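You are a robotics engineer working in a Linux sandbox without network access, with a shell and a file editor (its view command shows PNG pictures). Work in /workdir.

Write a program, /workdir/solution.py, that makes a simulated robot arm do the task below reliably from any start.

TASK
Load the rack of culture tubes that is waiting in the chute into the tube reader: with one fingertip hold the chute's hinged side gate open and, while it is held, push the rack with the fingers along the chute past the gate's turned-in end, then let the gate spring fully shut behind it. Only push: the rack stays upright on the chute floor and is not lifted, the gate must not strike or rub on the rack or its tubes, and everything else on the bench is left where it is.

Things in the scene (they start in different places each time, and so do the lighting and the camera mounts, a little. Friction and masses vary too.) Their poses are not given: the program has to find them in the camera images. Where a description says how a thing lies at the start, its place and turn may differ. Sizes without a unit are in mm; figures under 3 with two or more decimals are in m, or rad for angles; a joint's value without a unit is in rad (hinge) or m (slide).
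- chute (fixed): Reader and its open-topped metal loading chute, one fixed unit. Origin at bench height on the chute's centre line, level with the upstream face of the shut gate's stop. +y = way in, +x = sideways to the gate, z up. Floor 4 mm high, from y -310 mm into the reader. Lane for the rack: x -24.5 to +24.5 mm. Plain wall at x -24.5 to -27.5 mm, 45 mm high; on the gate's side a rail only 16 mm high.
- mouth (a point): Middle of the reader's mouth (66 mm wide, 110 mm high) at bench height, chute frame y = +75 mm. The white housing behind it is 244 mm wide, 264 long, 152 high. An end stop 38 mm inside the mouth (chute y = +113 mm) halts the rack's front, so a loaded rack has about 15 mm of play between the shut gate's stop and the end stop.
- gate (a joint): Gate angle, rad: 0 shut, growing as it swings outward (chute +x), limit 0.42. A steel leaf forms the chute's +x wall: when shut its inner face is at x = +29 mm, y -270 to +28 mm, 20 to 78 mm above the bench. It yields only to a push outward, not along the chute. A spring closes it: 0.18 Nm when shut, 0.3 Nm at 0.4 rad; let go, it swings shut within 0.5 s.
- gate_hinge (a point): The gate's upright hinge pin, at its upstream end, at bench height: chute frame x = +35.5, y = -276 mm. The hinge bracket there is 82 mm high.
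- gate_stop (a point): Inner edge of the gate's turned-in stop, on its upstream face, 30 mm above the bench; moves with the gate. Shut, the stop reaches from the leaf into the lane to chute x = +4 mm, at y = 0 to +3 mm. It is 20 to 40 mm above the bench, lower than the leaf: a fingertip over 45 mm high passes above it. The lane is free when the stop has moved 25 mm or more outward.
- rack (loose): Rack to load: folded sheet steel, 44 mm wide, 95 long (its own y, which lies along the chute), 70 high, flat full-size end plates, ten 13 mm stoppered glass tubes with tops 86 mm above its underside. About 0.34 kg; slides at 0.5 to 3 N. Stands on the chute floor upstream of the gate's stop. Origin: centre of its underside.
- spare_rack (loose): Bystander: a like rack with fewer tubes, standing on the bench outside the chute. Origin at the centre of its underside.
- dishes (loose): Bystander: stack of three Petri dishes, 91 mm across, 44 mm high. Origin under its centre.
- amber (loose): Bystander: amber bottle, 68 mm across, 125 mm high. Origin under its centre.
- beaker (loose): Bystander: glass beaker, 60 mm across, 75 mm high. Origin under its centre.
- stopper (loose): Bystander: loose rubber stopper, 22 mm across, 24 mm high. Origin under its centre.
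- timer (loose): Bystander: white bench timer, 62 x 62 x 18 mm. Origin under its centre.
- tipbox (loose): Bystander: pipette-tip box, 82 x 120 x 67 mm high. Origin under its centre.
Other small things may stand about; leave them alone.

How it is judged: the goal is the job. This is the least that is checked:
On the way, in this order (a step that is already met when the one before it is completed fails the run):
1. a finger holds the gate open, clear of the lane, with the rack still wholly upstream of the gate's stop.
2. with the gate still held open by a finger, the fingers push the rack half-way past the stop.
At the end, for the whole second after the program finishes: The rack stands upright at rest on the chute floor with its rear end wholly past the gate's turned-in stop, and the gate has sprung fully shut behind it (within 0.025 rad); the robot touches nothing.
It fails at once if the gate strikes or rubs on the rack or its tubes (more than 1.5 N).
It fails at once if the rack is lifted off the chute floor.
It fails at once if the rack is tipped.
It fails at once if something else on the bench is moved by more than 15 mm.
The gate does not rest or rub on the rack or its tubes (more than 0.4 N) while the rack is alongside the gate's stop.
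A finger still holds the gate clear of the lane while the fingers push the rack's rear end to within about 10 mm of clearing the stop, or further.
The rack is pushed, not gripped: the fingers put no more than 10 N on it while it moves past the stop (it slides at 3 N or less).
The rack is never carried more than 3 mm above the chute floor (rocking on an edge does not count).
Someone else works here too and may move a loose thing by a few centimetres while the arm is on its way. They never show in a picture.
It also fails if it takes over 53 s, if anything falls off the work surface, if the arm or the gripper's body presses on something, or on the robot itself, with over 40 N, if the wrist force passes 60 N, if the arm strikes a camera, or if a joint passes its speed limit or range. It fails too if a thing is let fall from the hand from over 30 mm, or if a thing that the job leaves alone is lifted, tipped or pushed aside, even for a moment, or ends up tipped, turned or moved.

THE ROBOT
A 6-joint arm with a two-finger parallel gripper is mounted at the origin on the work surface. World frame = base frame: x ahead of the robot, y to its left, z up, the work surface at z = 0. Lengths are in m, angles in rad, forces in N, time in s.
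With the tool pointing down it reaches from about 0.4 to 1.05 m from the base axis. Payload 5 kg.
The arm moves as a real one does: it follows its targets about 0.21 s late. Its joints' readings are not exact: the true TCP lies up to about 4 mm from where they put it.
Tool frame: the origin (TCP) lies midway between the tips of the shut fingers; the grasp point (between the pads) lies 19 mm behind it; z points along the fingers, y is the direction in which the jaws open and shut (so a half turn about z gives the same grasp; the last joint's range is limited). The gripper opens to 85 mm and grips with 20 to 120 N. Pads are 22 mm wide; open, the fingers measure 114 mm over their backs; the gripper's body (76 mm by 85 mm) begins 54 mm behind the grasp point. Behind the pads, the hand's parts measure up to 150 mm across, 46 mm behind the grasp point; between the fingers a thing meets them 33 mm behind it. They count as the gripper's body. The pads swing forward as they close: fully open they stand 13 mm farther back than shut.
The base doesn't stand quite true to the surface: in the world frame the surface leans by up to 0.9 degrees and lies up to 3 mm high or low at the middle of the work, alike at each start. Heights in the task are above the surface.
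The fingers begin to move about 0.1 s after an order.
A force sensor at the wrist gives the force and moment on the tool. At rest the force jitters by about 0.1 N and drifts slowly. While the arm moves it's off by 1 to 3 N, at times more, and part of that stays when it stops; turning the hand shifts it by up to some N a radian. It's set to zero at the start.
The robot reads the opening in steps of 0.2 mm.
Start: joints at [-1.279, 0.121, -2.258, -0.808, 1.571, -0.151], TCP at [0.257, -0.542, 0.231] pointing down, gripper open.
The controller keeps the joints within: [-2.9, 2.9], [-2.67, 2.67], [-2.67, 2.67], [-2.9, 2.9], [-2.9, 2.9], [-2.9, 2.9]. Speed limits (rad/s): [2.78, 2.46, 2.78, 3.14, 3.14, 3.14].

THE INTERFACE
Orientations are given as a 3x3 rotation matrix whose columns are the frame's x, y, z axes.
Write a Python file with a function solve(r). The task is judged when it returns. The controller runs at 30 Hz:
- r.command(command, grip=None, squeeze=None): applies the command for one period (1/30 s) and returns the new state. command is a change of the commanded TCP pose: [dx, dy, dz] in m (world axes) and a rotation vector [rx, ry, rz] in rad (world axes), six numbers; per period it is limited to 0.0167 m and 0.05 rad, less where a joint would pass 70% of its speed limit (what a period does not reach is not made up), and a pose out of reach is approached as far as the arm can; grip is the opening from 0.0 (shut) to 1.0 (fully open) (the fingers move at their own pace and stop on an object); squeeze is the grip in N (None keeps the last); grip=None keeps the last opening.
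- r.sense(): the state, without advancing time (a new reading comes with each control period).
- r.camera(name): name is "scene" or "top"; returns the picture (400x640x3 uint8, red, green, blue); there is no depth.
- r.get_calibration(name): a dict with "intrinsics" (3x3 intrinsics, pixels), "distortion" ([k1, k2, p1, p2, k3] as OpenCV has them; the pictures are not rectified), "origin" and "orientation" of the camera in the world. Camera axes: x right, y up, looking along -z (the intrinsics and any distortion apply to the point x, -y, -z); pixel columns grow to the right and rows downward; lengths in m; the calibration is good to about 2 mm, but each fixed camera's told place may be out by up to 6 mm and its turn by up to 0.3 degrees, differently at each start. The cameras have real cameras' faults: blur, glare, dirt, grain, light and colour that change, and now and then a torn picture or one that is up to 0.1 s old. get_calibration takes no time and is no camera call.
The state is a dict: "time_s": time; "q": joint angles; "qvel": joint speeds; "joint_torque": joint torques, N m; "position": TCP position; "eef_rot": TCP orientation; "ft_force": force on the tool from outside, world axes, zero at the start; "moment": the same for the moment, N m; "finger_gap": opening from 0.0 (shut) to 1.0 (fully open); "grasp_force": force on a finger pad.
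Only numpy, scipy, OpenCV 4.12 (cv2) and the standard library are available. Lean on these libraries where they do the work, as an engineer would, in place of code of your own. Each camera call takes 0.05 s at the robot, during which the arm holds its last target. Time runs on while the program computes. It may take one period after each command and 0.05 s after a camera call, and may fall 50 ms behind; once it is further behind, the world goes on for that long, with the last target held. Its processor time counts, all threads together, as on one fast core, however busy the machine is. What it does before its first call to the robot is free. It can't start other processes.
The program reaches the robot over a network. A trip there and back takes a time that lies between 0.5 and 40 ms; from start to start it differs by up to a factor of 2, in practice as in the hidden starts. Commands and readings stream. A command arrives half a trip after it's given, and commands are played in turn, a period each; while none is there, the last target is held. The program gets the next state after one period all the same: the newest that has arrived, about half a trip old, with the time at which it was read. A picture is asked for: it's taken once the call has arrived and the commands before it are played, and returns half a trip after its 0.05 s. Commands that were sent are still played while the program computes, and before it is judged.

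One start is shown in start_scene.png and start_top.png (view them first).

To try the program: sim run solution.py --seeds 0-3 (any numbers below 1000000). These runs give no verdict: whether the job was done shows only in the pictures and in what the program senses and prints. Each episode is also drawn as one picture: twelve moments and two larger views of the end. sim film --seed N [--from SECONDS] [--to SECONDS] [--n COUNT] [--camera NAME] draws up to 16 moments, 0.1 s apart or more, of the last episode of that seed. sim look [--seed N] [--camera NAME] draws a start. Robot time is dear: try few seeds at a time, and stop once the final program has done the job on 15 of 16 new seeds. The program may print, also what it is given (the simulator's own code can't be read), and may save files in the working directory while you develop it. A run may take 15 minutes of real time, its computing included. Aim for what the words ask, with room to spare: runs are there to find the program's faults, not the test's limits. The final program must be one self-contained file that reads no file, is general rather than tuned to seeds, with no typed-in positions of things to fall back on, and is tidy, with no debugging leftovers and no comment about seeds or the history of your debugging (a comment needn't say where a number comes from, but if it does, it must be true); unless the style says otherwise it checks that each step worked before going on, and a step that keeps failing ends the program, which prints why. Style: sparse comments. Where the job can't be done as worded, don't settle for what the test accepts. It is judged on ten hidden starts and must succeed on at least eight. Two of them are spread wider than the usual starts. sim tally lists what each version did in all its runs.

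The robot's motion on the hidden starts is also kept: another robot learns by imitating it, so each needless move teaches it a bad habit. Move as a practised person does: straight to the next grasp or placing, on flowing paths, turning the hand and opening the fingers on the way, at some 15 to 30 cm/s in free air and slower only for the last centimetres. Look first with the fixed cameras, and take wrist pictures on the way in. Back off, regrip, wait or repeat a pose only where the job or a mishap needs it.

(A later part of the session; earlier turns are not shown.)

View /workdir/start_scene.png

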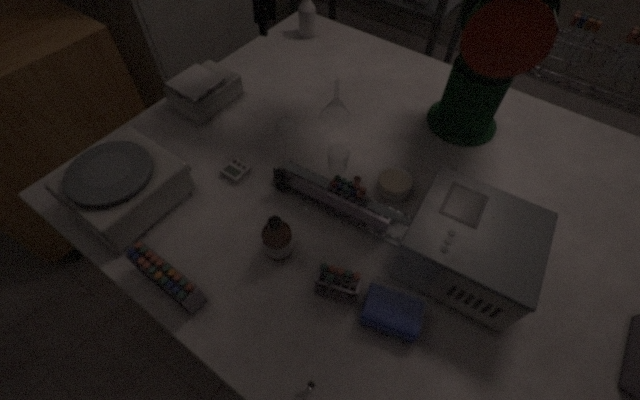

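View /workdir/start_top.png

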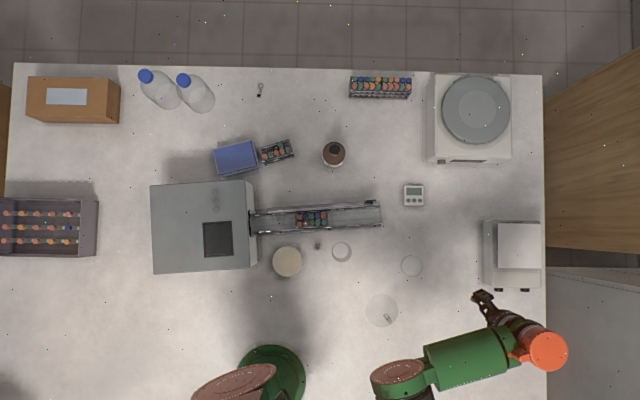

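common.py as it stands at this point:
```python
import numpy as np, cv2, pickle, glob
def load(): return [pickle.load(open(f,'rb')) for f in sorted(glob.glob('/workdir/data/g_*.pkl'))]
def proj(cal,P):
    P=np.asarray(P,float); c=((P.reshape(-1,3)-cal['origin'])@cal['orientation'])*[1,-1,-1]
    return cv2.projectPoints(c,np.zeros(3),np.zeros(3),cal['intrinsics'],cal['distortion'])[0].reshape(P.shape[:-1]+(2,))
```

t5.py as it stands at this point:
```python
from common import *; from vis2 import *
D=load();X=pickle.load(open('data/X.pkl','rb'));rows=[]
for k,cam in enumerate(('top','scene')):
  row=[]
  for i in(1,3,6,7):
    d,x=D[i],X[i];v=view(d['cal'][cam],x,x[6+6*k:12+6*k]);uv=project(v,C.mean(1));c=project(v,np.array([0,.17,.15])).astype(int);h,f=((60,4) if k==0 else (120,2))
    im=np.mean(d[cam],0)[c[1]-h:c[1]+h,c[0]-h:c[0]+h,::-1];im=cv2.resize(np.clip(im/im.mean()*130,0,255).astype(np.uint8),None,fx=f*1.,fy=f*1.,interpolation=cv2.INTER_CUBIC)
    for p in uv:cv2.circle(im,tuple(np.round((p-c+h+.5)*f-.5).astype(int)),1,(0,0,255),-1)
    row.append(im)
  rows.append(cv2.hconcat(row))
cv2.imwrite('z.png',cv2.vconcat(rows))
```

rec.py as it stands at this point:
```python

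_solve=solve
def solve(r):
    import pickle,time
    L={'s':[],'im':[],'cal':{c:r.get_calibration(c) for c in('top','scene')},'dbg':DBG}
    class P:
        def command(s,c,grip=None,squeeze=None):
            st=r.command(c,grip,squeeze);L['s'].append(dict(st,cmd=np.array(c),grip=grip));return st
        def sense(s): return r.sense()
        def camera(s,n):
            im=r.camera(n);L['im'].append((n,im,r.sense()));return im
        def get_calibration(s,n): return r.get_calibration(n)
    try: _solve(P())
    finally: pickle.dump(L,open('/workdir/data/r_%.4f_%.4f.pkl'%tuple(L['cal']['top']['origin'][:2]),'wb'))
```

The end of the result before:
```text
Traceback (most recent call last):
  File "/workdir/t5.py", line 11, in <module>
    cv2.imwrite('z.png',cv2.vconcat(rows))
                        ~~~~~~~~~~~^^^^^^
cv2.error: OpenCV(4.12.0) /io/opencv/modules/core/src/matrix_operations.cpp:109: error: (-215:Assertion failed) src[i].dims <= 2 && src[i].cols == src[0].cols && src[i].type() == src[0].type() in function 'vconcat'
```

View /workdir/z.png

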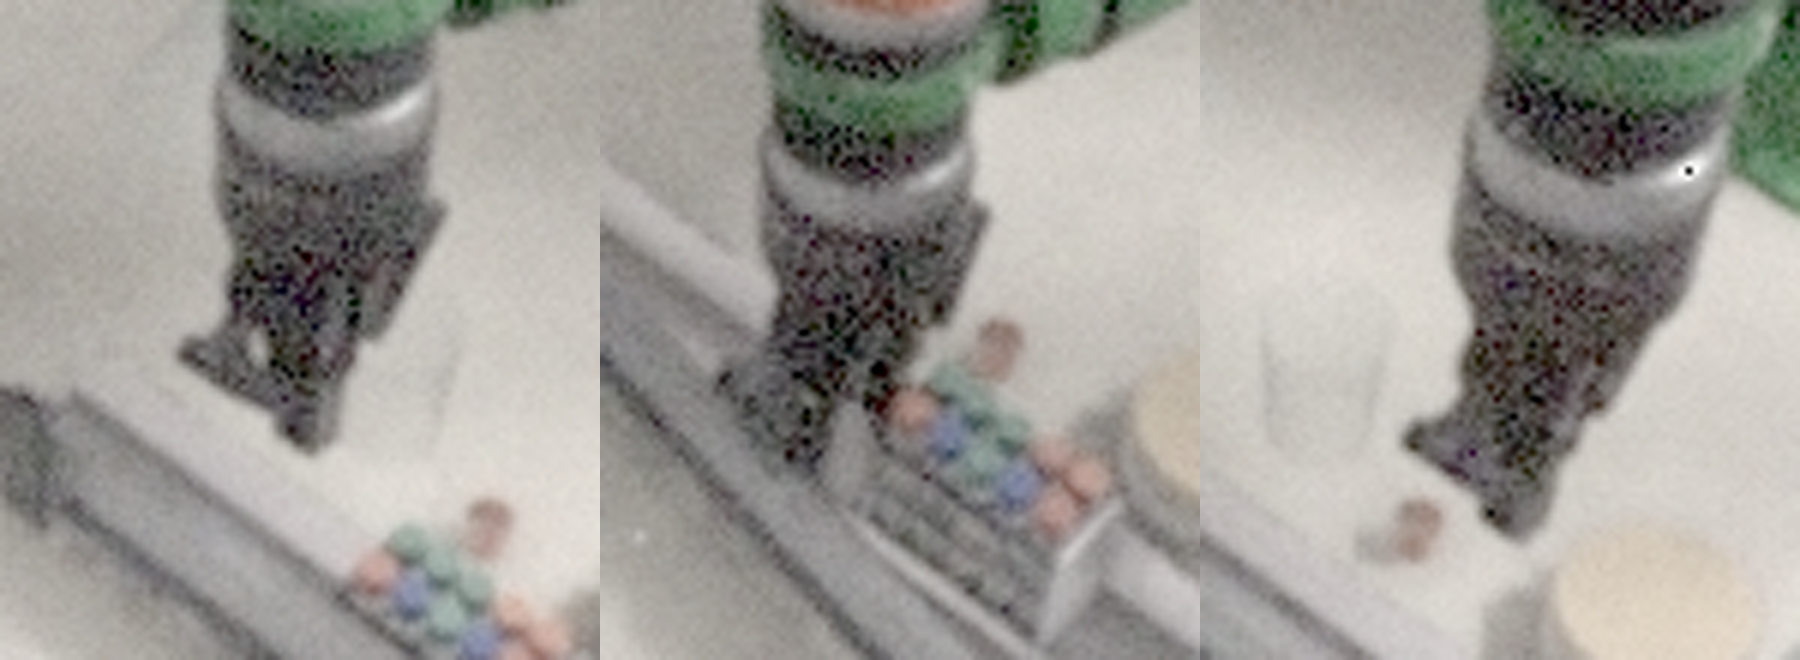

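```bash
cd /workdir; sed -i "s/im=np.mean(d\[cam\],0)\[c\[1\]-h/im=np.pad(np.mean(d[cam],0),((0,99),(0,99),(0,0)))[c[1]-h/; s/(60,4) if k==0 else (120,2)/(80,4) if k==0 else (128,2.5)/; s/for i in(1,3,6,7)/for i in(1,3,6)/" t5.py; python3 t5.py
```

View /workdir/z.png

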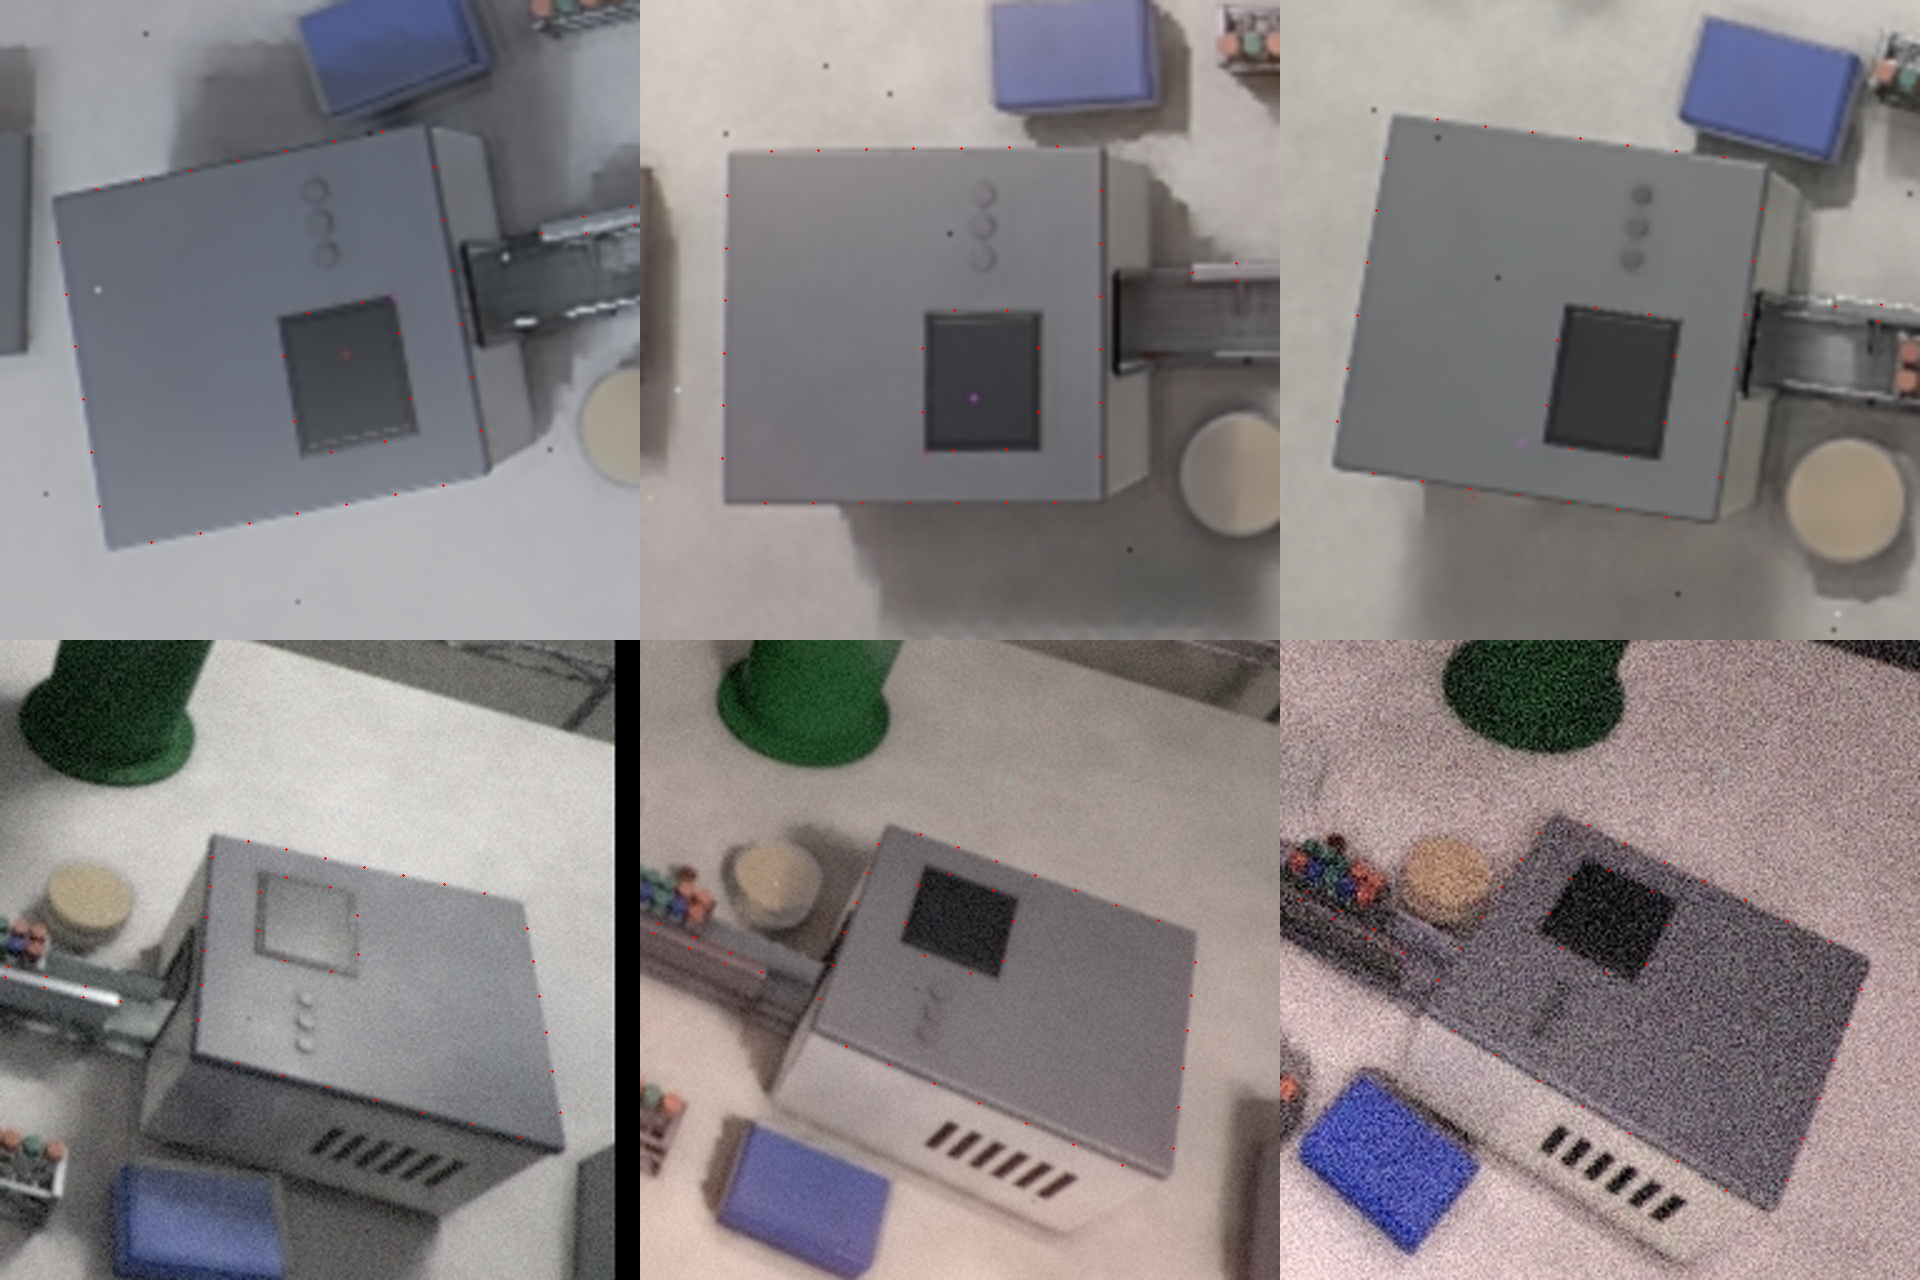

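```bash
cd /workdir; cat > solution.py <<'E'
"""Load the tube rack into the reader.

The hand enters the lane behind the rack and spreads its fingers: the back of one holds the gate
open while the side of the other pushes the rack. Lengths are in m, in the chute's frame.
"""
import cv2
import numpy as np
from scipy.interpolate import BPoly, PchipInterpolator
from scipy.optimize import least_squares
from scipy.spatial.transform import Rotation

cv2.setNumThreads(1)

DT = 1 / 30
CAMERAS = ("top", "scene")

HINGE = np.array([0.0355, -0.276])
LEAF_X, LEAF_END, LEAF_TOP, FLANGE = 0.029, 0.028, 0.078, 0.013
LID_Z = 0.152
RACK_HALF, CAP_Z = 0.0475, 0.088
CAPS = np.array([(x, 0.0176 * k) for x in (-0.0103, 0.0103) for k in range(-2, 3)])

MAX_GAP, PAD_HALF, FINGER_BACK = 0.085, 0.011, 0.011
TIP_Z = 0.056           # above the gate's stop and the plain wall, below the rack's top
ENTRY_GAP = 0.004
ENTRY_ROOM = 0.024      # between the fingers and the rack on the way down
HOLD_ANGLE = 0.15       # the lane is free from 0.091 rad
LOADED_REAR = 0.0115    # the rack's rear has room from 0.003 to 0.018


class Failure(Exception):
    pass


def turn(vector):
    return cv2.Rodrigues(np.asarray(vector, float))[0]


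def ease(t):
    t = np.clip(t, 0, 1)
    return t * t * (3 - 2 * t)


# ---------------------------------------------------------------- vision

def project(view, points):
    c = (points - view["origin"]) @ view["orientation"]
    x, y = -c[..., 0] / c[..., 2], c[..., 1] / c[..., 2]
    k1, k2, p1, p2, k3 = view["distortion"]
    q = x * x + y * y
    radial = 1 + q * (k1 + q * (k2 + q * k3))
    lens = np.stack([x * radial + 2 * p1 * x * y + p2 * (q + 2 * x * x),
                     y * radial + 2 * p2 * x * y + p1 * (q + 2 * y * y)], -1)
    return lens * np.diag(view["intrinsics"])[:2] + view["intrinsics"][:2, 2]


def sample(image, pixels):
    return cv2.remap(image, pixels.astype(np.float32), None, cv2.INTER_LINEAR,
                     borderMode=cv2.BORDER_REPLICATE)


def rectify(view, image, x, y, z):
    return sample(image, project(view, np.stack(np.broadcast_arrays(x, y, z), -1)))


def grey(image):
    return cv2.GaussianBlur(cv2.cvtColor(image.astype(np.float32), cv2.COLOR_RGB2GRAY), (0, 0), 0.7) + 8


def search_reader(calibration, image):
    """Rough (x, y, z, yaw) of the chute, from the edge directions of lid, display and lane."""
    step, n, middle = 0.005, 220, np.array([0.6, 0.1])
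    axis = (np.arange(n) - (n - 1) / 2) * step
    fields = []
    for z in (LID_Z, 0.045):
        flat = rectify(calibration, np.log(image), axis + middle[0], axis[:, None] + middle[1], z)
        flat = cv2.GaussianBlur(flat, (0, 0), 0.7)
        gx, gy = cv2.Sobel(flat, -1, 1, 0), cv2.Sobel(flat, -1, 0, 1)
        power = gx * gx + gy * gy + 0.15 ** 2
        fields.append(((gx * gx - gy * gy) / power, 2 * gx * gy / power))

    def at(field, x, y):
        return np.roll(field, (-round(y / step), -round(x / step)), (0, 1))

    def outline(field, hx, hy):
        along_y = cv2.blur(field, (1, 2 * int(hy / step) - 1))
        along_x = -cv2.blur(field, (2 * int(hx / step) - 1, 1))
        return (at(along_y, hx, 0) + at(along_y, -hx, 0) + at(along_x, 0, hy) + at(along_x, 0, -hy)) / 4

    best, pose = 0, None
    for degrees in range(0, 180, 3):
        a = np.radians(degrees)
        warp = cv2.getRotationMatrix2D(((n - 1) / 2, (n - 1) / 2), degrees, 1)
        high, low = [cv2.warpAffine(cv2.addWeighted(c, np.cos(2 * a), s, np.sin(2 * a), 0), warp, (n, n))
                     for c, s in fields]
        lid, display = outline(high, 0.122, 0.132), outline(high, 0.048, 0.0405)
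        lane = cv2.blur(low, (17, 71))
        for sign in (1, -1):
            total = lid + 0.6 * at(display, -0.038 * sign, -0.05 * sign) + at(lane, 0, -0.325 * sign)
            _, score, _, (i, j) = cv2.minMaxLoc(total)
            if score > best:
                xy = middle + turn([0, 0, a])[:2, :2] @ [axis[i], axis[j] - 0.207 * sign]
                best, pose = score, np.r_[xy, 0, a if sign > 0 else a - np.pi]
    if best < 1.15:
        raise Failure("the reader is not in the top picture")
    return pose


def model_edges():
    """Short runs of points on the unit's edges, and for the lid's rim the outward direction."""
    lines = []
    for x0, x1, y0, y1, rim in ((-0.122, 0.122, 0.075, 0.339, 1), (-0.086, 0.0095, 0.1175, 0.1985, 0)):
        corners = np.array([(x0, y0, LID_Z), (x1, y0, LID_Z), (x1, y1, LID_Z), (x0, y1, LID_Z)])
        lines += [(a, b, rim) for a, b in zip(corners, np.roll(corners, -1, 0))]
    flange = np.array([(x, y, LEAF_TOP) for x in (LEAF_X, LEAF_X + FLANGE) for y in (-0.25, LEAF_END)])
    lines += [(flange[i], flange[j], 0) for i, j in ((0, 1), (2, 3), (1, 3))]
    runs, outward = [], []
    for a, b, rim in lines:
        count = max(1, int(np.linalg.norm(b - a) / 0.03))
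        runs.append((a + (b - a) * np.linspace(0.06, 0.94, count * 10)[:, None]).reshape(count, 10, 3))
        outward += [rim * np.cross(b - a, [0, 0, 1])] * count
    return np.vstack(runs), np.array(outward)


EDGE_RUNS, EDGE_OUTWARD = model_edges()
EDGE_POINTS = EDGE_RUNS.mean(1)


def match_edges(view, image, span):
    """For each run: the strongest edge within span pixels, its normal and its weight."""
    pixels = project(view, EDGE_RUNS)
    along = pixels[:, -1] - pixels[:, 0]
    normal = along[:, ::-1] * [1, -1] / np.linalg.norm(along, axis=1)[:, None]
    offsets = np.arange(-span - 0.5, span + 0.51, 0.125)
    grid = pixels[:, :, None] + offsets[:, None] * normal[:, None, None]
    profile = sample(image, grid.reshape(-1, len(offsets), 2)).reshape(len(pixels), -1, len(offsets)).mean(1)
    contrast = abs(profile[:, 8:] - profile[:, :-8]) / profile.mean(1, keepdims=True)
    peak = contrast.argmax(1)
    weight = np.minimum(contrast.max(1) / 0.06, 1) * ((peak > 0) & (peak < contrast.shape[1] - 1))
    # Where the lid's side faces the camera, its rim shows as a double edge.
    weight[((view["origin"] - EDGE_POINTS) * EDGE_OUTWARD).sum(1) > 0] *= 0.2
    return project(view, EDGE_POINTS) + offsets[peak + 4, None] * normal, normal, weight


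class Station:
    """The chute's pose in the world, and measurements of its rack and gate."""

    LANE_X = np.arange(-30, 31) / 1000
    LANE_Y = np.arange(-290, 141) / 1000
    RACK_X, RACK_Y = LANE_X[22:-22], LANE_Y[50:-50]

    def __init__(self, calibrations, pictures):
        self.calibrations = calibrations
        x, y = np.mgrid[-22:23, -50:51] / 1000
        self.discs = np.float32([np.clip((0.0075 - np.hypot(x - cx, y - cy)) / 0.003, 0, 1) for cx, cy in CAPS])
        greys = {name: grey(pictures[name]) for name in CAMERAS}
        # Unknowns: chute x, y, z, yaw and lean; each camera's shift and turn; rack x, y.
        self.prior = np.r_[search_reader(calibrations["top"], greys["top"]), np.zeros(16)]
        self.spread = np.r_[1, 1, 0.003, 1, 0.007, 0.007, np.tile([0.0035] * 3 + [0.002] * 3, 2), 1, 1]
        self.state = self.prior.copy()
        for spans in ({"top": 4}, {"top": 2.5, "scene": 6}, {"top": 1.5, "scene": 3}):
            self.adjust(greys, spans, {})
        self.learn_rack(pictures)
        ties = {}
        for name in CAMERAS:
            place, quality = self.find_rack(name, pictures[name], -0.24, -0.04)
            if quality > 0.4:
                ties[name] = project(self.views[name], np.r_[place, CAP_Z])
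        if not ties:
            raise Failure("no rack is seen in the chute")
        self.adjust(greys, {"top": 1.5, "scene": 2}, ties)
        self.rack_y = self.state[19]
        self.axes, self.origin = self.frame(self.state)

    @staticmethod
    def frame(state):
        return turn([state[4], state[5], 0]) @ turn([0, 0, state[3]]), state[:3]

    def view(self, name, state):
        axes, origin = self.frame(state)
        error = state[6 + 6 * CAMERAS.index(name):][:6]
        told = self.calibrations[name]
        return dict(told, origin=(told["origin"] + error[:3] - origin) @ axes,
                    orientation=axes.T @ turn(error[3:]) @ told["orientation"])

    def adjust(self, greys, spans, ties):
        edges = {name: match_edges(self.view(name, self.state), greys[name], span) for name, span in spans.items()}

        def residuals(state):
            parts = [(state - self.prior) / self.spread]
            for name, (target, normal, weight) in edges.items():
                pixels = project(self.view(name, state), np.vstack([EDGE_POINTS, [*state[18:], CAP_Z]]))
                miss = weight * ((pixels[:-1] - target) * normal).sum(1) / 0.4
                parts.append(np.sign(miss) * np.sqrt(np.log1p(miss * miss)))
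                if name in ties:
                    parts.append((pixels[-1] - ties[name]) / 0.15)
            return np.concatenate(parts)

        self.state = least_squares(residuals, self.state, x_scale=0.003, max_nfev=8, ftol=1e-3).x
        self.views = {name: self.view(name, self.state) for name in CAMERAS}

    def lane_colour(self, name, picture):
        """The lane at stopper height, 1 mm a pixel, as two channels of colourfulness."""
        lane = rectify(self.views[name], picture.astype(np.float32), self.LANE_X[:, None], self.LANE_Y, CAP_Z)
        red, green, blue = cv2.split(cv2.GaussianBlur(lane, (0, 0), 1.5))
        light = cv2.GaussianBlur(red + green + blue, (0, 0), 4) + 0.5 * lane.mean() * 3 + 1
        colour = np.dstack([red - green, (red + green) / 2 - blue]) / light[..., None]
        return colour - np.median(colour[8:-8:2, 50:-90:2], (0, 1))

    def learn_rack(self, pictures):
        """Find ten coloured discs in the lane and keep their colours as the rack's pattern."""
        disc = self.discs[0][4:21, 6:24]
        lanes = [cv2.filter2D(self.lane_colour(name, pictures[name]), -1, disc / disc.sum()) for name in CAMERAS]
        rows, columns = np.round(CAPS.T * 1000).astype(int)
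        i, j = np.meshgrid(np.arange(26, 35), np.flatnonzero((self.LANE_Y > -0.24) & (self.LANE_Y < -0.04)))
        best = 0
        for lane in lanes:
            colours = lane[i.reshape(-1, 1) + rows, j.reshape(-1, 1) + columns]
            colours -= colours.mean(1, keepdims=True)
            scores = np.sqrt(np.linalg.norm(colours, axis=2)).mean(1)
            if scores.max() > best:
                best = scores.max()
                self.pattern = np.einsum("kij,kc->ijc", self.discs, colours[scores.argmax()])

    def find_rack(self, name, picture, low, high):
        """The rack's centre (x, y), with y between low and high, and how well it matches."""
        match = cv2.matchTemplate(self.lane_colour(name, picture), self.pattern, cv2.TM_CCOEFF_NORMED)
        allowed = np.tile((self.RACK_Y >= low) & (self.RACK_Y <= high), (len(self.RACK_X), 1))
        _, quality, _, (j, i) = cv2.minMaxLoc(match, allowed.astype(np.uint8))
        weight = np.maximum(match - (quality - 0.03), 0)
        weight[:, abs(self.RACK_Y - self.RACK_Y[j]) > 0.005] = 0
        return np.array([weight.sum(1) @ self.RACK_X, weight.sum(0) @ self.RACK_Y]) / weight.sum(), quality

    def gate_angle(self, pictures):
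        """The angle at which both edges of the leaf's top flange show best."""
        angles = np.arange(-0.02, 0.43, 0.003)[:, None, None]
        along = np.linspace(0.06, 0.3, 60)[:, None]
        across = np.add.outer([-FLANGE / 2, FLANGE / 2], [-0.002, 0.002]).ravel()
        x = HINGE[0] + along * np.sin(angles) + across * np.cos(angles)
        y = HINGE[1] + along * np.cos(angles) - across * np.sin(angles)
        score = 0
        for name, picture in pictures.items():
            light = rectify(self.views[name], grey(picture), x.reshape(len(x), -1), y.reshape(len(x), -1), LEAF_TOP)
            light = np.log(light.reshape(len(x), 4, 15, 4).mean(2))
            edges = np.sqrt(np.minimum(abs(light[..., 1::2] - light[..., ::2]), 0.25))
            score = score + edges.mean((1, 2))
        DBG.setdefault('gs',[]).append(score)
        return angles.ravel()[score.argmax()]
DBG={}
E
cat > t6.py <<'E'
from common import *; from solution import *; import time
np.set_printoptions(suppress=True,linewidth=200)
D=load();X=[]
for d in D:
    t=time.time();pics={c:np.median(d[c],0) for c in CAMERAS};S=Station(d['cal'],pics);X.append(S.state);t=time.time()-t
    print((S.state*1e3).round(1)[[0,1,2,3,4,5,18,19]],round(t,2),end=' ')
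    for c in CAMERAS:
        f=[S.find_rack(c,im,-.24,-.04) for im in d[c]];print(np.round([(p[1]-S.rack_y)*1e3 for p,q in f],1),round(min(q for p,q in f),2),round(S.gate_angle({c:d[c][0]}),3),end=' ')
    print()
X=np.array(X);print((X.mean(0)*1e3).round(1),(X.std(0)*1e3).round(1),sep='\n')
L=pickle.load(open('data/r_0.4515_-0.1497.pkl','rb'))
S=Station(L['cal'],{c:np.median([im for n,im,s in L['im'][:6] if n==c],0) for c in CAMERAS})
for n,im,s in L['im'][6:]:
    t=time.time();p,q=S.find_rack(n,im,-.24,.09);t1=time.time();a=S.gate_angle({n:im});t2=time.time();tcp=S.axes.T@(s['position']-S.origin)
    print(n,(tcp*1e3).round(1),round(s['finger_gap']*85,1),(p*1e3).round(1),round(q,2),'off',round((p[1]-tcp[1]-.0585)*1e3,1),'gate',round(a,3),'back',round((.029+np.tan(a)*(tcp[1]-.011+.276)-tcp[0]-s['finger_gap']*.0425)*1e3,1),round(t1-t,3),round(t2-t1,3))
E
python3 t6.py
```

```text
[ 497.3   13.8   -1.5 -193.7    4.3   -1.1    1.1  -65.6] 0.58 [0.1 0.1 0.1] 0.79 -0.002 [ 0.  -0.1  0.1] 0.72 0.004 
[417.1 103.5  -4.3 177.9   2.   -4.6   0.3 -88.4] 0.46 [0.2 0.2 0.2] 0.82 -0.002 [-0.2 -0.1 -0.1] 0.72 0.004 
[ 493.8   95.3   -0.8 -160.8    2.9   -2.7    0.2  -72.8] 0.47 [-0.1 -0.2 -0.1] 0.82 -0.008 [ 0.1 -0.  -0. ] 0.72 0.001 
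[427.   72.   -3.2  35.3   2.2  -3.7  -1.6 -87.9] 0.44 [-0.2 -0.1 -0.1] 0.8 0.001 [0.1 0.2 0.4] 0.69 0.004 
[481.5   6.8  -2.7 -88.8   4.6  -5.9  -0.7 -89.5] 0.45 [0.1 0.1 0.1] 0.8 -0.002 [-0.3 -0.2 -0.1] 0.7 0.253 
[ 483.3   67.8   -1.5 -175.6    8.2   -5.2    1.6  -89.5] 0.44 [0.3 0.2 0.3] 0.82 -0.005 [-0.3 -0.4 -0.2] 0.69 0.001 
[ 447.4    1.     0.6 -110.2   -4.5   -4.4    0.7  -65.3] 0.64 [-0.1 -0.1 -0.1] 0.81 -0.005 [ 0.   0.2 -0.1] 0.7 -0.02 
[494.3 -43.   -0.6 -50.3   0.3  -6.9   2.1 -77.5] 0.47 [-0.1  0.1 -0. ] 0.82 -0.008 [0.  0.1 0.1] 0.71 -0.002 
[515.1 125.8  -2.  108.9  -0.5 -11.8   1.9 -89.4] 0.53 [0.3 0.3 0.3] 0.81 -0.011 [-0.1 -0.1 -0.1] 0.74 0.004 
[485.3 -29.4  -1.9 109.2   2.8  -3.9   1.5 -64.4] 0.46 [-0.  -0.1 -0.1] 0.77 -0.005 [ 0.  0. -0.] 0.71 0.262 
[ 518.   -92.3   -2.  -146.     4.7   -5.     1.3 -100.7] 0.45 [-0.  -0.  -0.1] 0.8 -0.002 [-0.3 -0.  -0.1] 0.69 0.001 
[ 425.8  -95.9   -0.8 -189.8    2.4   -7.5    0.5  -63.9] 0.46 [0.  0.  0.4] 0.78 0.004 [ 0.2 -0.  -0. ] 0.66 -0.002 
[ 532.3   46.2   -4.6 -130.6   -0.2   -5.    -1.4  -96.9] 0.57 [0.  0.  0.1] 0.82 -0.014 [-0.   0.1  0.1] 0.73 -0.002 
[641.7  25.4  -0.4 -85.7   2.2   7.9  -3.4 -64. ] 0.58 [ 0.1 -0.  -0.1] 0.82 -0.005 [-0.3 -0.3 -0.4] 0.75 0.037 
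[490.   21.2  -1.8 -64.3   2.2  -4.3  -1.5  -0.4   2.   -0.    0.2   1.    1.5   0.4   0.5  -0.1   0.4  -1.    0.3 -79.7]
[ 54.6  66.8   1.4 118.7   2.9   4.1   2.1   1.5   2.3   0.6   0.8   0.8   2.1   1.5   2.    0.5   0.7   0.8   1.5  13. ]
top [  -0.1 -148.3  120.4] 0.0 [  1.4 -64.7] 0.46 off 25.1 gate -0.002 back 28.9 0.014 0.007
scene [  -0.2 -148.3  120.3] 0.0 [  0.8 -65.5] 0.73 off 24.3 gate 0.154 back 47.3 0.01 0.007
top [  -0.3 -148.3  120.2] 0.0 [  1.4 -64.7] 0.47 off 25.1 gate -0.002 back 29.0 0.01 0.007
top [   0.9 -148.5   57.9] 0.0 [  1.3 -64.5] 0.52 off 25.5 gate -0.002 back 27.8 0.01 0.007
scene [   0.9 -148.5   57.8] 0.0 [  0.8 -65.5] 0.72 off 24.4 gate 0.109 back 40.9 0.01 0.007
top [  20.7 -148.2   55.5] 31.7 [  1.2 -65.2] 0.64 off 24.6 gate 0.169 back 12.4 0.01 0.007
scene [  20.7 -148.2   55.5] 31.7 [  0.8 -65.5] 0.72 off 24.2 gate 0.268 back 24.5 0.01 0.007
top [  23.9 -109.9   54.8] 37.7 [   0.5 -229. ] 0.23 off -177.6 gate 0.172 back 13.2 0.01 0.007
scene [  23.9 -109.8   54.8] 37.7 [  1.1 -51.4] 0.72 off -0.1 gate 0.265 back 28.4 0.01 0.007
top [ 30.7 -24.9  52.8] 51.4 [  -6.1 -114. ] 0.31 off -147.6 gate 0.196 back 20.3 0.01 0.007
scene [ 30.7 -24.8  52.8] 51.4 [ 1.6 34.6] 0.61 off 0.9 gate 0.265 back 37.8 0.01 0.007
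top [34.1  7.4 51.9] 56.8 [ -6.3 -96.5] 0.31 off -162.4 gate 0.007 back -31.6 0.01 0.007
scene [34.1  7.4 51.9] 56.8 [ 2.  67.7] 0.39 off 1.8 gate 0.268 back 41.3 0.01 0.007
top [ 0.2  6.  56.1] 0.0 [ 4.  -3.6] 0.31 off -68.1 gate -0.002 back 28.3 0.01 0.007
scene [ 0.1  6.  56.1] 0.0 [ 1.6 67.9] 0.43 off 3.4 gate 0.151 back 70.1 0.01 0.007
top [ -1.2 -23.9 174.1] 0.0 [ -6.3 -96.5] 0.33 off -131.0 gate 0.001 back 30.5 0.01 0.006
scene [ -1.1 -23.9 174.4] 0.0 [ 2.1 68.2] 0.41 off 33.7 gate 0.001 back 30.3 0.01 0.007
```

```bash
cd /workdir; cat > t7.py <<'E'
from common import *; from solution import *
L=pickle.load(open('data/r_0.4515_-0.1497.pkl','rb'))
S=Station(L['cal'],{c:np.median([im for n,im,s in L['im'][:6] if n==c],0) for c in CAMERAS})
D=load();items=[(S,L['im'][k][1],a) for k,a in((7,0),(12,.169),(14,.169))]
for i in(1,4,6,9,13): items.append((Station(D[i]['cal'],{c:np.median(D[i][c],0) for c in CAMERAS}),D[i]['scene'][0],0))
out=[]
for S,im,a in items:
    along=np.arange(0,.33,.0005);across=np.arange(.07,-.03,-.0005)[:,None]
    x = HINGE[0] + along * np.sin(a) + across * np.cos(a);y = HINGE[1] + along * np.cos(a) - across * np.sin(a)
    m=rectify(S.views['scene'],grey(im),x,y,.078);m=cv2.cvtColor(np.uint8(np.clip(m/m.mean()*120,0,255)),cv2.COLOR_GRAY2BGR)
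    for u in(-.0065,.0065):cv2.line(m,(0,int((.07-u)*2000)),(30,int((.07-u)*2000)),(0,0,255))
    pr=m[:,200:560,0].mean(1);cv2.polylines(m,[np.int32(np.c_[pr*1.5,np.arange(len(pr))])],False,(0,255,0));out.append(m)
cv2.imwrite('z.png',cv2.hconcat([cv2.vconcat(out[:4]),cv2.vconcat(out[4:])]))
E
python3 t7.py
```

View /workdir/z.png

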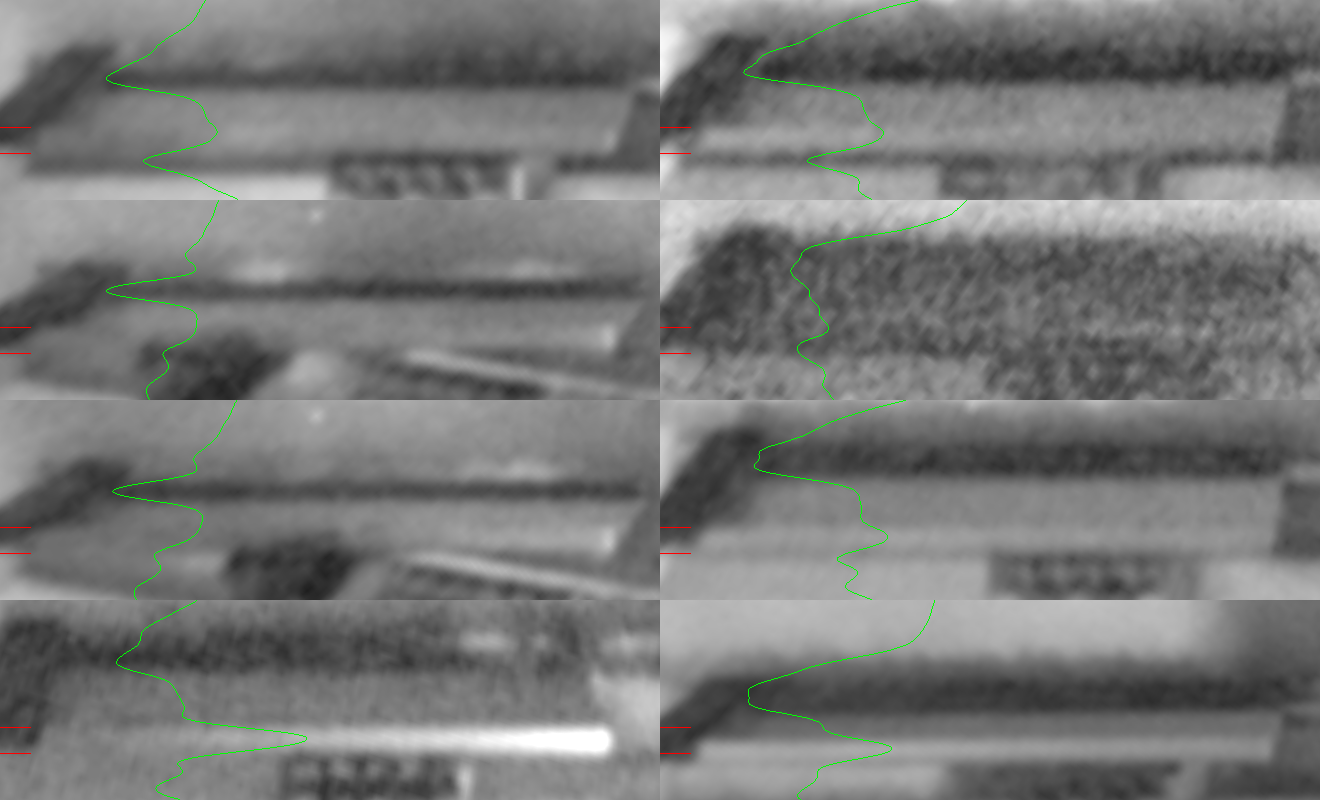

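```bash
cd /workdir; python3 - <<'E'
s=open('solution.py').read()
s=s[:s.index('    def gate_angle')]
s=s.replace("LEAF_X, LEAF_END, LEAF_TOP, FLANGE = 0.029, 0.028, 0.078, 0.013","LEAF_X, LEAF_END, LEAF_FOOT, LEAF_TOP, FLANGE = 0.029, 0.028, 0.020, 0.078, 0.013")
s=s.replace("0.085, 0.011, 0.011","0.085, 0.011, 0.012").replace("HOLD_ANGLE = 0.15 ","HOLD_ANGLE = 0.16 ")
s=s.replace("ENTRY_GAP = 0.004\n","ENTRY_X, ENTRY_GAP = 0.002, 0.004\nPUSHER_X = 0.005        # inner face of the pushing finger\n")
s=s.replace("0.003 to 0.018\n","0.003 to 0.018\nUPRIGHT_REACH = 0.48    # nearer the base than this the hand leans outward to spare the elbow\n")
s=s.replace("from scipy.interpolate import BPoly, PchipInterpolator","from scipy.interpolate import BPoly")
s+='''    def gate_angle(self, pictures):
        """The angle at which the leaf's long edges show best."""
        angles = np.arange(-0.02, 0.43, 0.003)
        cos, sin = np.cos(angles)[:, None], np.sin(angles)[:, None]
        along = np.linspace(0.05, 0.3, 60)
        edges = [(LEAF_X, LEAF_TOP), (LEAF_X + FLANGE, LEAF_TOP), (LEAF_X + 0.003, LEAF_FOOT)]
        score = 0
        for name, picture in pictures.items():
            light = np.log(grey(picture))
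            for x, z in edges if name == "scene" else edges[:2]:
                across = x - HINGE[0] + np.array([-0.006, -0.002, 0.002, 0.006])[:, None, None]
                points = np.stack(np.broadcast_arrays(HINGE[0] + along * sin + across * cos,
                                                      HINGE[1] + along * cos - across * sin, z), -1)
                strips = sample(light, project(self.views[name], points.reshape(-1, len(along), 3)))
                a, b, c, d = strips.reshape(4, len(angles), 4, -1).mean(3)
                sharp = np.maximum(abs(c - b) - np.minimum(abs(b - a), abs(d - c)), 0)
                score = score + np.tanh(sharp / 0.06).mean(1)
        DBG.setdefault('gs',[]).append(score)
        return angles[score.argmax()]


# ---------------------------------------------------------------- motion

class Ramp:
    """A coordinate that heads for a goal with limited speed and acceleration."""

    def __init__(self, value, speed=0.0):
        self.value, self.speed = value, speed

    def advance(self, goal, top_speed, gain, brake):
        left = goal - self.value
        wanted = np.sign(left) * min(top_speed, np.sqrt(2 * brake * abs(left)), abs(left) / DT)
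        self.speed += np.clip(wanted - self.speed, -max(gain, 2 * brake) * DT, max(gain, 0) * DT) \\
            if self.speed >= 0 else np.clip(wanted - self.speed, -gain * DT, max(gain, 2 * brake) * DT)
        self.value += self.speed * DT
        return self.value


class Loader:
    """Carries out the job. A hand pose is (x, y, z, gap) in the chute's frame."""

    def __init__(self, robot):
        self.robot = robot
        shots = [{name: robot.camera(name) for name in CAMERAS} for _ in range(3)]
        self.station = Station({name: robot.get_calibration(name) for name in CAMERAS},
                               {name: np.median([shot[name] for shot in shots], 0) for name in CAMERAS})
        self.rack_y = self.station.rack_y
        self.state = robot.sense()
        self.pose = np.r_[self.locate(self.state), MAX_GAP]
        self.rotation = self.state["eef_rot"]
        self.forces = []
        self.extra_opening = 0.0
        self.lean, self.work_rotation = self.choose_rotation()
        DBG['self']=self

    def locate(self, state):
        return (state["position"] - self.station.origin) @ self.station.axes

    def choose_rotation(self):
        axes, origin = self.station.axes, self.station.origin
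        lane = origin + np.outer(np.linspace(self.entry_y() - 0.02, 0, 10), axes[:, 1])
        shortfall = max(0, UPRIGHT_REACH - np.linalg.norm(lane[:, :2], axis=1).min())
        lean = np.sign(origin @ axes[:, 0]) * min(shortfall / 0.33, 0.25)
        rotation = turn(lean * axes[:, 1]) @ axes[:, [1, 0, 2]] * [1, 1, -1]
        if rotation[:, 0] @ self.rotation[:, 0] < 0:
            rotation = rotation * [-1, -1, 1]
        return lean, rotation

    def entry_y(self):
        return self.rack_y - RACK_HALF - ENTRY_ROOM - PAD_HALF

    def holding_pose(self, y):
        """One finger on the lane's centre line, the other keeping the gate at its holding angle."""
        leaf = LEAF_X + np.tan(HOLD_ANGLE) * (y - PAD_HALF - HINGE[1])
        gap = leaf - FINGER_BACK - PUSHER_X - (LEAF_TOP - TIP_Z) * np.tan(self.lean)
        pad_retreat = 0.013 * (gap / MAX_GAP) ** 2
        return np.array([PUSHER_X + gap / 2 + self.extra_opening, y, TIP_Z - pad_retreat, gap])

    def step(self, pose, rotation=None):
        move = self.station.axes @ (pose - self.pose)[:3]
        twist = np.zeros(3)
        if rotation is not None:
            twist = Rotation.from_matrix(rotation @ self.rotation.T).as_rotvec()
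            self.rotation = rotation
        self.pose = np.array(pose)
        self.state = self.robot.command(np.r_[move, twist], np.clip(pose[3] / MAX_GAP, 0, 1), 20)
        self.forces.append(self.state["ft_force"] @ self.station.axes)

    def force_change(self):
        return self.forces[-1] - np.median(self.forces[-12:], 0)

    def give_way(self):
        """Drop the part of the target that the hand has not reached."""
        here = self.locate(self.state)
        self.step(np.r_[here - 0.3 * (self.pose[:3] - here), self.pose[3]])

    def watch_rack(self):
        """Follow the rack if it was moved; a change has to show in two pictures."""
        seen = []
        for _ in range(3):
            (_, y), quality = self.station.find_rack("scene", self.robot.camera("scene"), -0.22, -0.04)
            if quality < 0.45:
                continue
            if abs(y - self.rack_y) < 0.004:
                return
            if any(abs(y - other) < 0.004 for other in seen):
                self.rack_y = y
                return
            seen.append(y)

    def enter(self):
        """Swing over and down into the lane behind the rack, closing and turning the hand."""
        start, first_rotation = self.pose[:3], self.rotation
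        twist = Rotation.from_matrix(self.work_rotation @ first_rotation.T).as_rotvec()
        end = np.array([ENTRY_X, self.entry_y(), TIP_Z])
        above = np.r_[end[:2], start[2]]
        path = BPoly(np.array([start, 0.3 * start + 0.7 * above, above, end])[:, None], [0, 1])(np.linspace(0, 1, 300))
        arc = np.r_[0, np.cumsum(np.linalg.norm(np.diff(path, axis=0), axis=1))]
        travel, shift, looks = Ramp(0.0), Ramp(0.0), [0.16, 0.05]
        while (left := arc[-1] - travel.value) > 0.005:
            if looks and left < looks[0]:
                looks.pop(0)
                self.watch_rack()
            wanted_shift = self.entry_y() - end[1]
            over_rack = left < 0.09 and shift.value - wanted_shift > 0.008
            done = travel.advance(arc[-1], 0 if over_rack else 0.28, 0.6, 0.25)
            point = np.array([np.interp(done, arc, column) for column in path.T])
            point[1] += shift.advance(wanted_shift, 0.15, 0.6, 0.3)
            share = ease(done / (arc[-1] - 0.08))
            self.step(np.r_[point, MAX_GAP + share * (ENTRY_GAP - MAX_GAP)], turn(share * twist) @ first_rotation)
            if left < 0.08 and self.force_change()[2] > 10:
                self.give_way()
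                raise Failure("the fingers met something on the way into the lane")

    def open_gate(self):
        """Spread the fingers while creeping up to the rack, and see that the gate is clear."""
        creep, start = 0.014, self.pose
        for t in DT * np.arange(1, 35):
            y = start[1] + creep * t
            narrow = np.array([ENTRY_X, y, TIP_Z + (start[2] - TIP_Z) * np.exp(-t / 0.1), ENTRY_GAP])
            self.step(narrow + ease(t / 0.9) * (self.holding_pose(y) - narrow))
        if np.linalg.norm(self.locate(self.state) - self.pose[:3]) > 0.009:
            raise Failure("the arm cannot reach the place behind the rack")
        for attempt in range(3):
            angle = self.station.gate_angle({name: self.robot.camera(name) for name in CAMERAS})
            missing = (HOLD_ANGLE - angle) * (y - PAD_HALF - HINGE[1])
            print('gate',angle,missing)
            if angle > 0.115:
                return Ramp(y, creep), max(missing, 0)
            if attempt < 2:
                creep, before = 0, self.extra_opening
                for t in DT * np.arange(1, 19):
                    self.extra_opening = before + min(missing, 0.006) * ease(t / 0.3)
                    self.step(self.holding_pose(y))
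        raise Failure("the gate does not open far enough")

    def push(self, travel, missing):
        """Push the rack in. Seen on the way, the rack shows where the fingertip truly is."""
        opening = Ramp(self.extra_opening)
        wanted_opening = self.extra_opening + missing
        looks, offsets = [-0.08, -0.062, -0.044], []
        goal = LOADED_REAR - PAD_HALF
        free_force = np.median(self.forces[-5:], 0)[1]
        while abs(goal - travel.value) > 0.0002:
            self.extra_opening = opening.advance(wanted_opening, 0.02, 0.1, 0.1)
            self.step(self.holding_pose(travel.advance(goal, 0.065, 0.12, 0.05)))
            if goal - travel.value < 0.012 and self.at_end_stop():
                return
            if free_force - self.forces[-1][1] > 10:
                self.give_way()
                raise Failure("the rack is stuck in the chute")
            if looks and travel.value > looks[0]:
                looks.pop(0)
                offsets += self.measure_offset()
                if not looks:
                    if not offsets:
                        raise Failure("the rack is not seen moving with the finger")
                    goal -= np.median(offsets)
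                    print('offsets',np.round(offsets,4))
        for _ in range(6):
            self.step(self.pose)
            if self.at_end_stop():
                return

    def measure_offset(self):
        """How far ahead the rack is of where the arm's readings put it; empty if it is not seen."""
        before = self.locate(self.state)[1]
        picture = self.robot.camera("scene")
        expected = (before + self.locate(self.robot.sense())[1]) / 2 + PAD_HALF + RACK_HALF
        (_, y), quality = self.station.find_rack("scene", picture, expected - 0.015, expected + 0.015)
        return [y - expected] if quality > 0.35 else []

    def at_end_stop(self):
        if self.force_change()[1] > -3.5:
            return False
        self.give_way()
        print('END STOP')
        return True

    def release(self):
        """Ease the gate shut behind the rack and lift the hand out."""
        start = self.pose
        narrow = np.array([ENTRY_X + 0.006, start[1], TIP_Z, ENTRY_GAP])
        for t in DT * np.arange(1, 64):
            pose = start + ease((t - 0.1) / 1.1) * (narrow - start)
            pose[1] -= 0.003 * ease(t / 0.3) + 0.04 * ease((t - 1.0) / 1.1)
            pose[2] += 0.1 * ease((t - 1.0) / 1.1)
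            self.step(pose)

    def confirm(self):
        for _ in range(3):
            pictures = {name: self.robot.camera(name) for name in CAMERAS}
            angle = self.station.gate_angle(pictures)
            (_, y), quality = self.station.find_rack("scene", pictures["scene"], -0.1, 0.09)
            print('final',angle,y-RACK_HALF,quality)
            if angle < 0.025 and y - RACK_HALF > 0.003:
                return
        raise Failure(f"at the end the gate is seen at {angle:.3f} rad and the rack's rear at {y - RACK_HALF:.3f} m")


def solve(r):
    try:
        loader = Loader(r)
        loader.enter()
        loader.push(*loader.open_gate())
        loader.release()
        loader.confirm()
        print("The rack is loaded and the gate is shut.")
    except Failure as failure:
        print(f"Stopped: {failure}.")
DBG={}
'''
s=s.replace('''        self.speed += np.clip(wanted - self.speed, -max(gain, 2 * brake) * DT, max(gain, 0) * DT) \\
            if self.speed >= 0 else np.clip(wanted - self.speed, -gain * DT, max(gain, 2 * brake) * DT)
''','''        self.speed += np.clip(wanted - self.speed, -acceleration * DT, acceleration * DT)
''').replace("top_speed, gain, brake","top_speed, acceleration, brake").replace("0.02, 0.1, 0.1)","0.02, 0.2, 0.1)")
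open('solution.py','w').write(s)
E
sed -i "s/'dbg':DBG}/}/; s/finally: pickle.dump/finally: L['x']=DBG['self'].station.state;pickle.dump/" rec.py; mv data/r_0.4515_-0.1497.pkl data/first.pkl; sed -i 's/r_0.4515_-0.1497/first/' t6.py; python3 t6.py
```

```text
[ 497.3   13.8   -1.5 -193.7    4.3   -1.1    1.1  -65.6] 0.75 [0.1 0.1 0.1] 0.79 0.004 [ 0.  -0.1  0.1] 0.72 0.004 
[417.1 103.5  -4.3 177.9   2.   -4.6   0.3 -88.4] 0.75 [0.2 0.2 0.2] 0.82 0.001 [-0.2 -0.1 -0.1] 0.72 -0.011 
[ 493.8   95.3   -0.8 -160.8    2.9   -2.7    0.2  -72.8] 0.72 [-0.1 -0.2 -0.1] 0.82 0.01 [ 0.1 -0.  -0. ] 0.72 -0.002 
[427.   72.   -3.2  35.3   2.2  -3.7  -1.6 -87.9] 0.67 [-0.2 -0.1 -0.1] 0.8 0.001 [0.1 0.2 0.4] 0.69 0.004 
[481.5   6.8  -2.7 -88.8   4.6  -5.9  -0.7 -89.5] 0.75 [0.1 0.1 0.1] 0.8 -0.005 [-0.3 -0.2 -0.1] 0.7 0.007 
[ 483.3   67.8   -1.5 -175.6    8.2   -5.2    1.6  -89.5] 0.7 [0.3 0.2 0.3] 0.82 -0.008 [-0.3 -0.4 -0.2] 0.69 -0.005 
[ 447.4    1.     0.6 -110.2   -4.5   -4.4    0.7  -65.3] 0.73 [-0.1 -0.1 -0.1] 0.81 -0.002 [ 0.   0.2 -0.1] 0.7 -0.02 
[494.3 -43.   -0.6 -50.3   0.3  -6.9   2.1 -77.5] 0.71 [-0.1  0.1 -0. ] 0.82 -0.008 [0.  0.1 0.1] 0.71 -0.008 
[515.1 125.8  -2.  108.9  -0.5 -11.8   1.9 -89.4] 0.65 [0.3 0.3 0.3] 0.81 -0.008 [-0.1 -0.1 -0.1] 0.74 -0.005 
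[485.3 -29.4  -1.9 109.2   2.8  -3.9   1.5 -64.4] 0.78 [-0.  -0.1 -0.1] 0.77 -0.005 [ 0.  0. -0.] 0.71 0.004 
[ 518.   -92.3   -2.  -146.     4.7   -5.     1.3 -100.7] 0.71 [-0.  -0.  -0.1] 0.8 0.001 [-0.3 -0.  -0.1] 0.69 -0.005 
[ 425.8  -95.9   -0.8 -189.8    2.4   -7.5    0.5  -63.9] 0.7 [0.  0.  0.4] 0.78 0.004 [ 0.2 -0.  -0. ] 0.66 -0.011 
[ 532.3   46.2   -4.6 -130.6   -0.2   -5.    -1.4  -96.9] 0.8 [0.  0.  0.1] 0.82 0.01 [-0.   0.1  0.1] 0.73 0.007 
[641.7  25.4  -0.4 -85.7   2.2   7.9  -3.4 -64. ] 0.8 [ 0.1 -0.  -0.1] 0.82 0.001 [-0.3 -0.3 -0.4] 0.75 0.037 
[490.   21.2  -1.8 -64.3   2.2  -4.3  -1.5  -0.4   2.   -0.    0.2   1.    1.5   0.4   0.5  -0.1   0.4  -1.    0.3 -79.7]
[ 54.6  66.8   1.4 118.7   2.9   4.1   2.1   1.5   2.3   0.6   0.8   0.8   2.1   1.5   2.    0.5   0.7   0.8   1.5  13. ]
top [  -0.1 -148.3  120.4] 0.0 [  1.4 -64.7] 0.46 off 25.1 gate 0.004 back 29.6 0.016 0.011
scene [  -0.2 -148.3  120.3] 0.0 [  0.8 -65.5] 0.73 off 24.3 gate -0.002 back 29.0 0.011 0.016
top [  -0.3 -148.3  120.2] 0.0 [  1.4 -64.7] 0.47 off 25.1 gate 0.004 back 29.7 0.011 0.012
top [   0.9 -148.5   57.9] 0.0 [  1.3 -64.5] 0.52 off 25.5 gate 0.004 back 28.5 0.011 0.011
scene [   0.9 -148.5   57.8] 0.0 [  0.8 -65.5] 0.72 off 24.4 gate 0.001 back 28.3 0.011 0.016
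top [  20.7 -148.2   55.5] 31.7 [  1.2 -65.2] 0.64 off 24.6 gate 0.175 back 13.1 0.011 0.011
scene [  20.7 -148.2   55.5] 31.7 [  0.8 -65.5] 0.72 off 24.2 gate 0.172 back 12.8 0.011 0.016
top [  23.9 -109.9   54.8] 37.7 [   0.5 -229. ] 0.23 off -177.6 gate 0.115 back 4.2 0.011 0.011
scene [  23.9 -109.8   54.8] 37.7 [  1.1 -51.4] 0.72 off -0.1 gate 0.169 back 12.8 0.011 0.016
top [ 30.7 -24.9  52.8] 51.4 [  -6.1 -114. ] 0.31 off -147.6 gate 0.19 back 18.8 0.011 0.012
scene [ 30.7 -24.8  52.8] 51.4 [ 1.6 34.6] 0.61 off 0.9 gate 0.169 back 13.6 0.011 0.015
top [34.1  7.4 51.9] 56.8 [ -6.3 -96.5] 0.31 off -162.4 gate 0.139 back 4.6 0.011 0.011
scene [34.1  7.4 51.9] 56.8 [ 2.  67.7] 0.39 off 1.8 gate 0.175 back 14.6 0.011 0.016
top [ 0.2  6.  56.1] 0.0 [ 4.  -3.6] 0.31 off -68.1 gate -0.005 back 27.5 0.011 0.011
scene [ 0.1  6.  56.1] 0.0 [ 1.6 67.9] 0.43 off 3.4 gate -0.002 back 28.4 0.011 0.016
top [ -1.2 -23.9 174.1] 0.0 [ -6.3 -96.5] 0.33 off -131.0 gate 0.004 back 31.2 0.011 0.012
scene [ -1.1 -23.9 174.4] 0.0 [ 2.1 68.2] 0.41 off 33.7 gate 0.004 back 31.0 0.011 0.016
```

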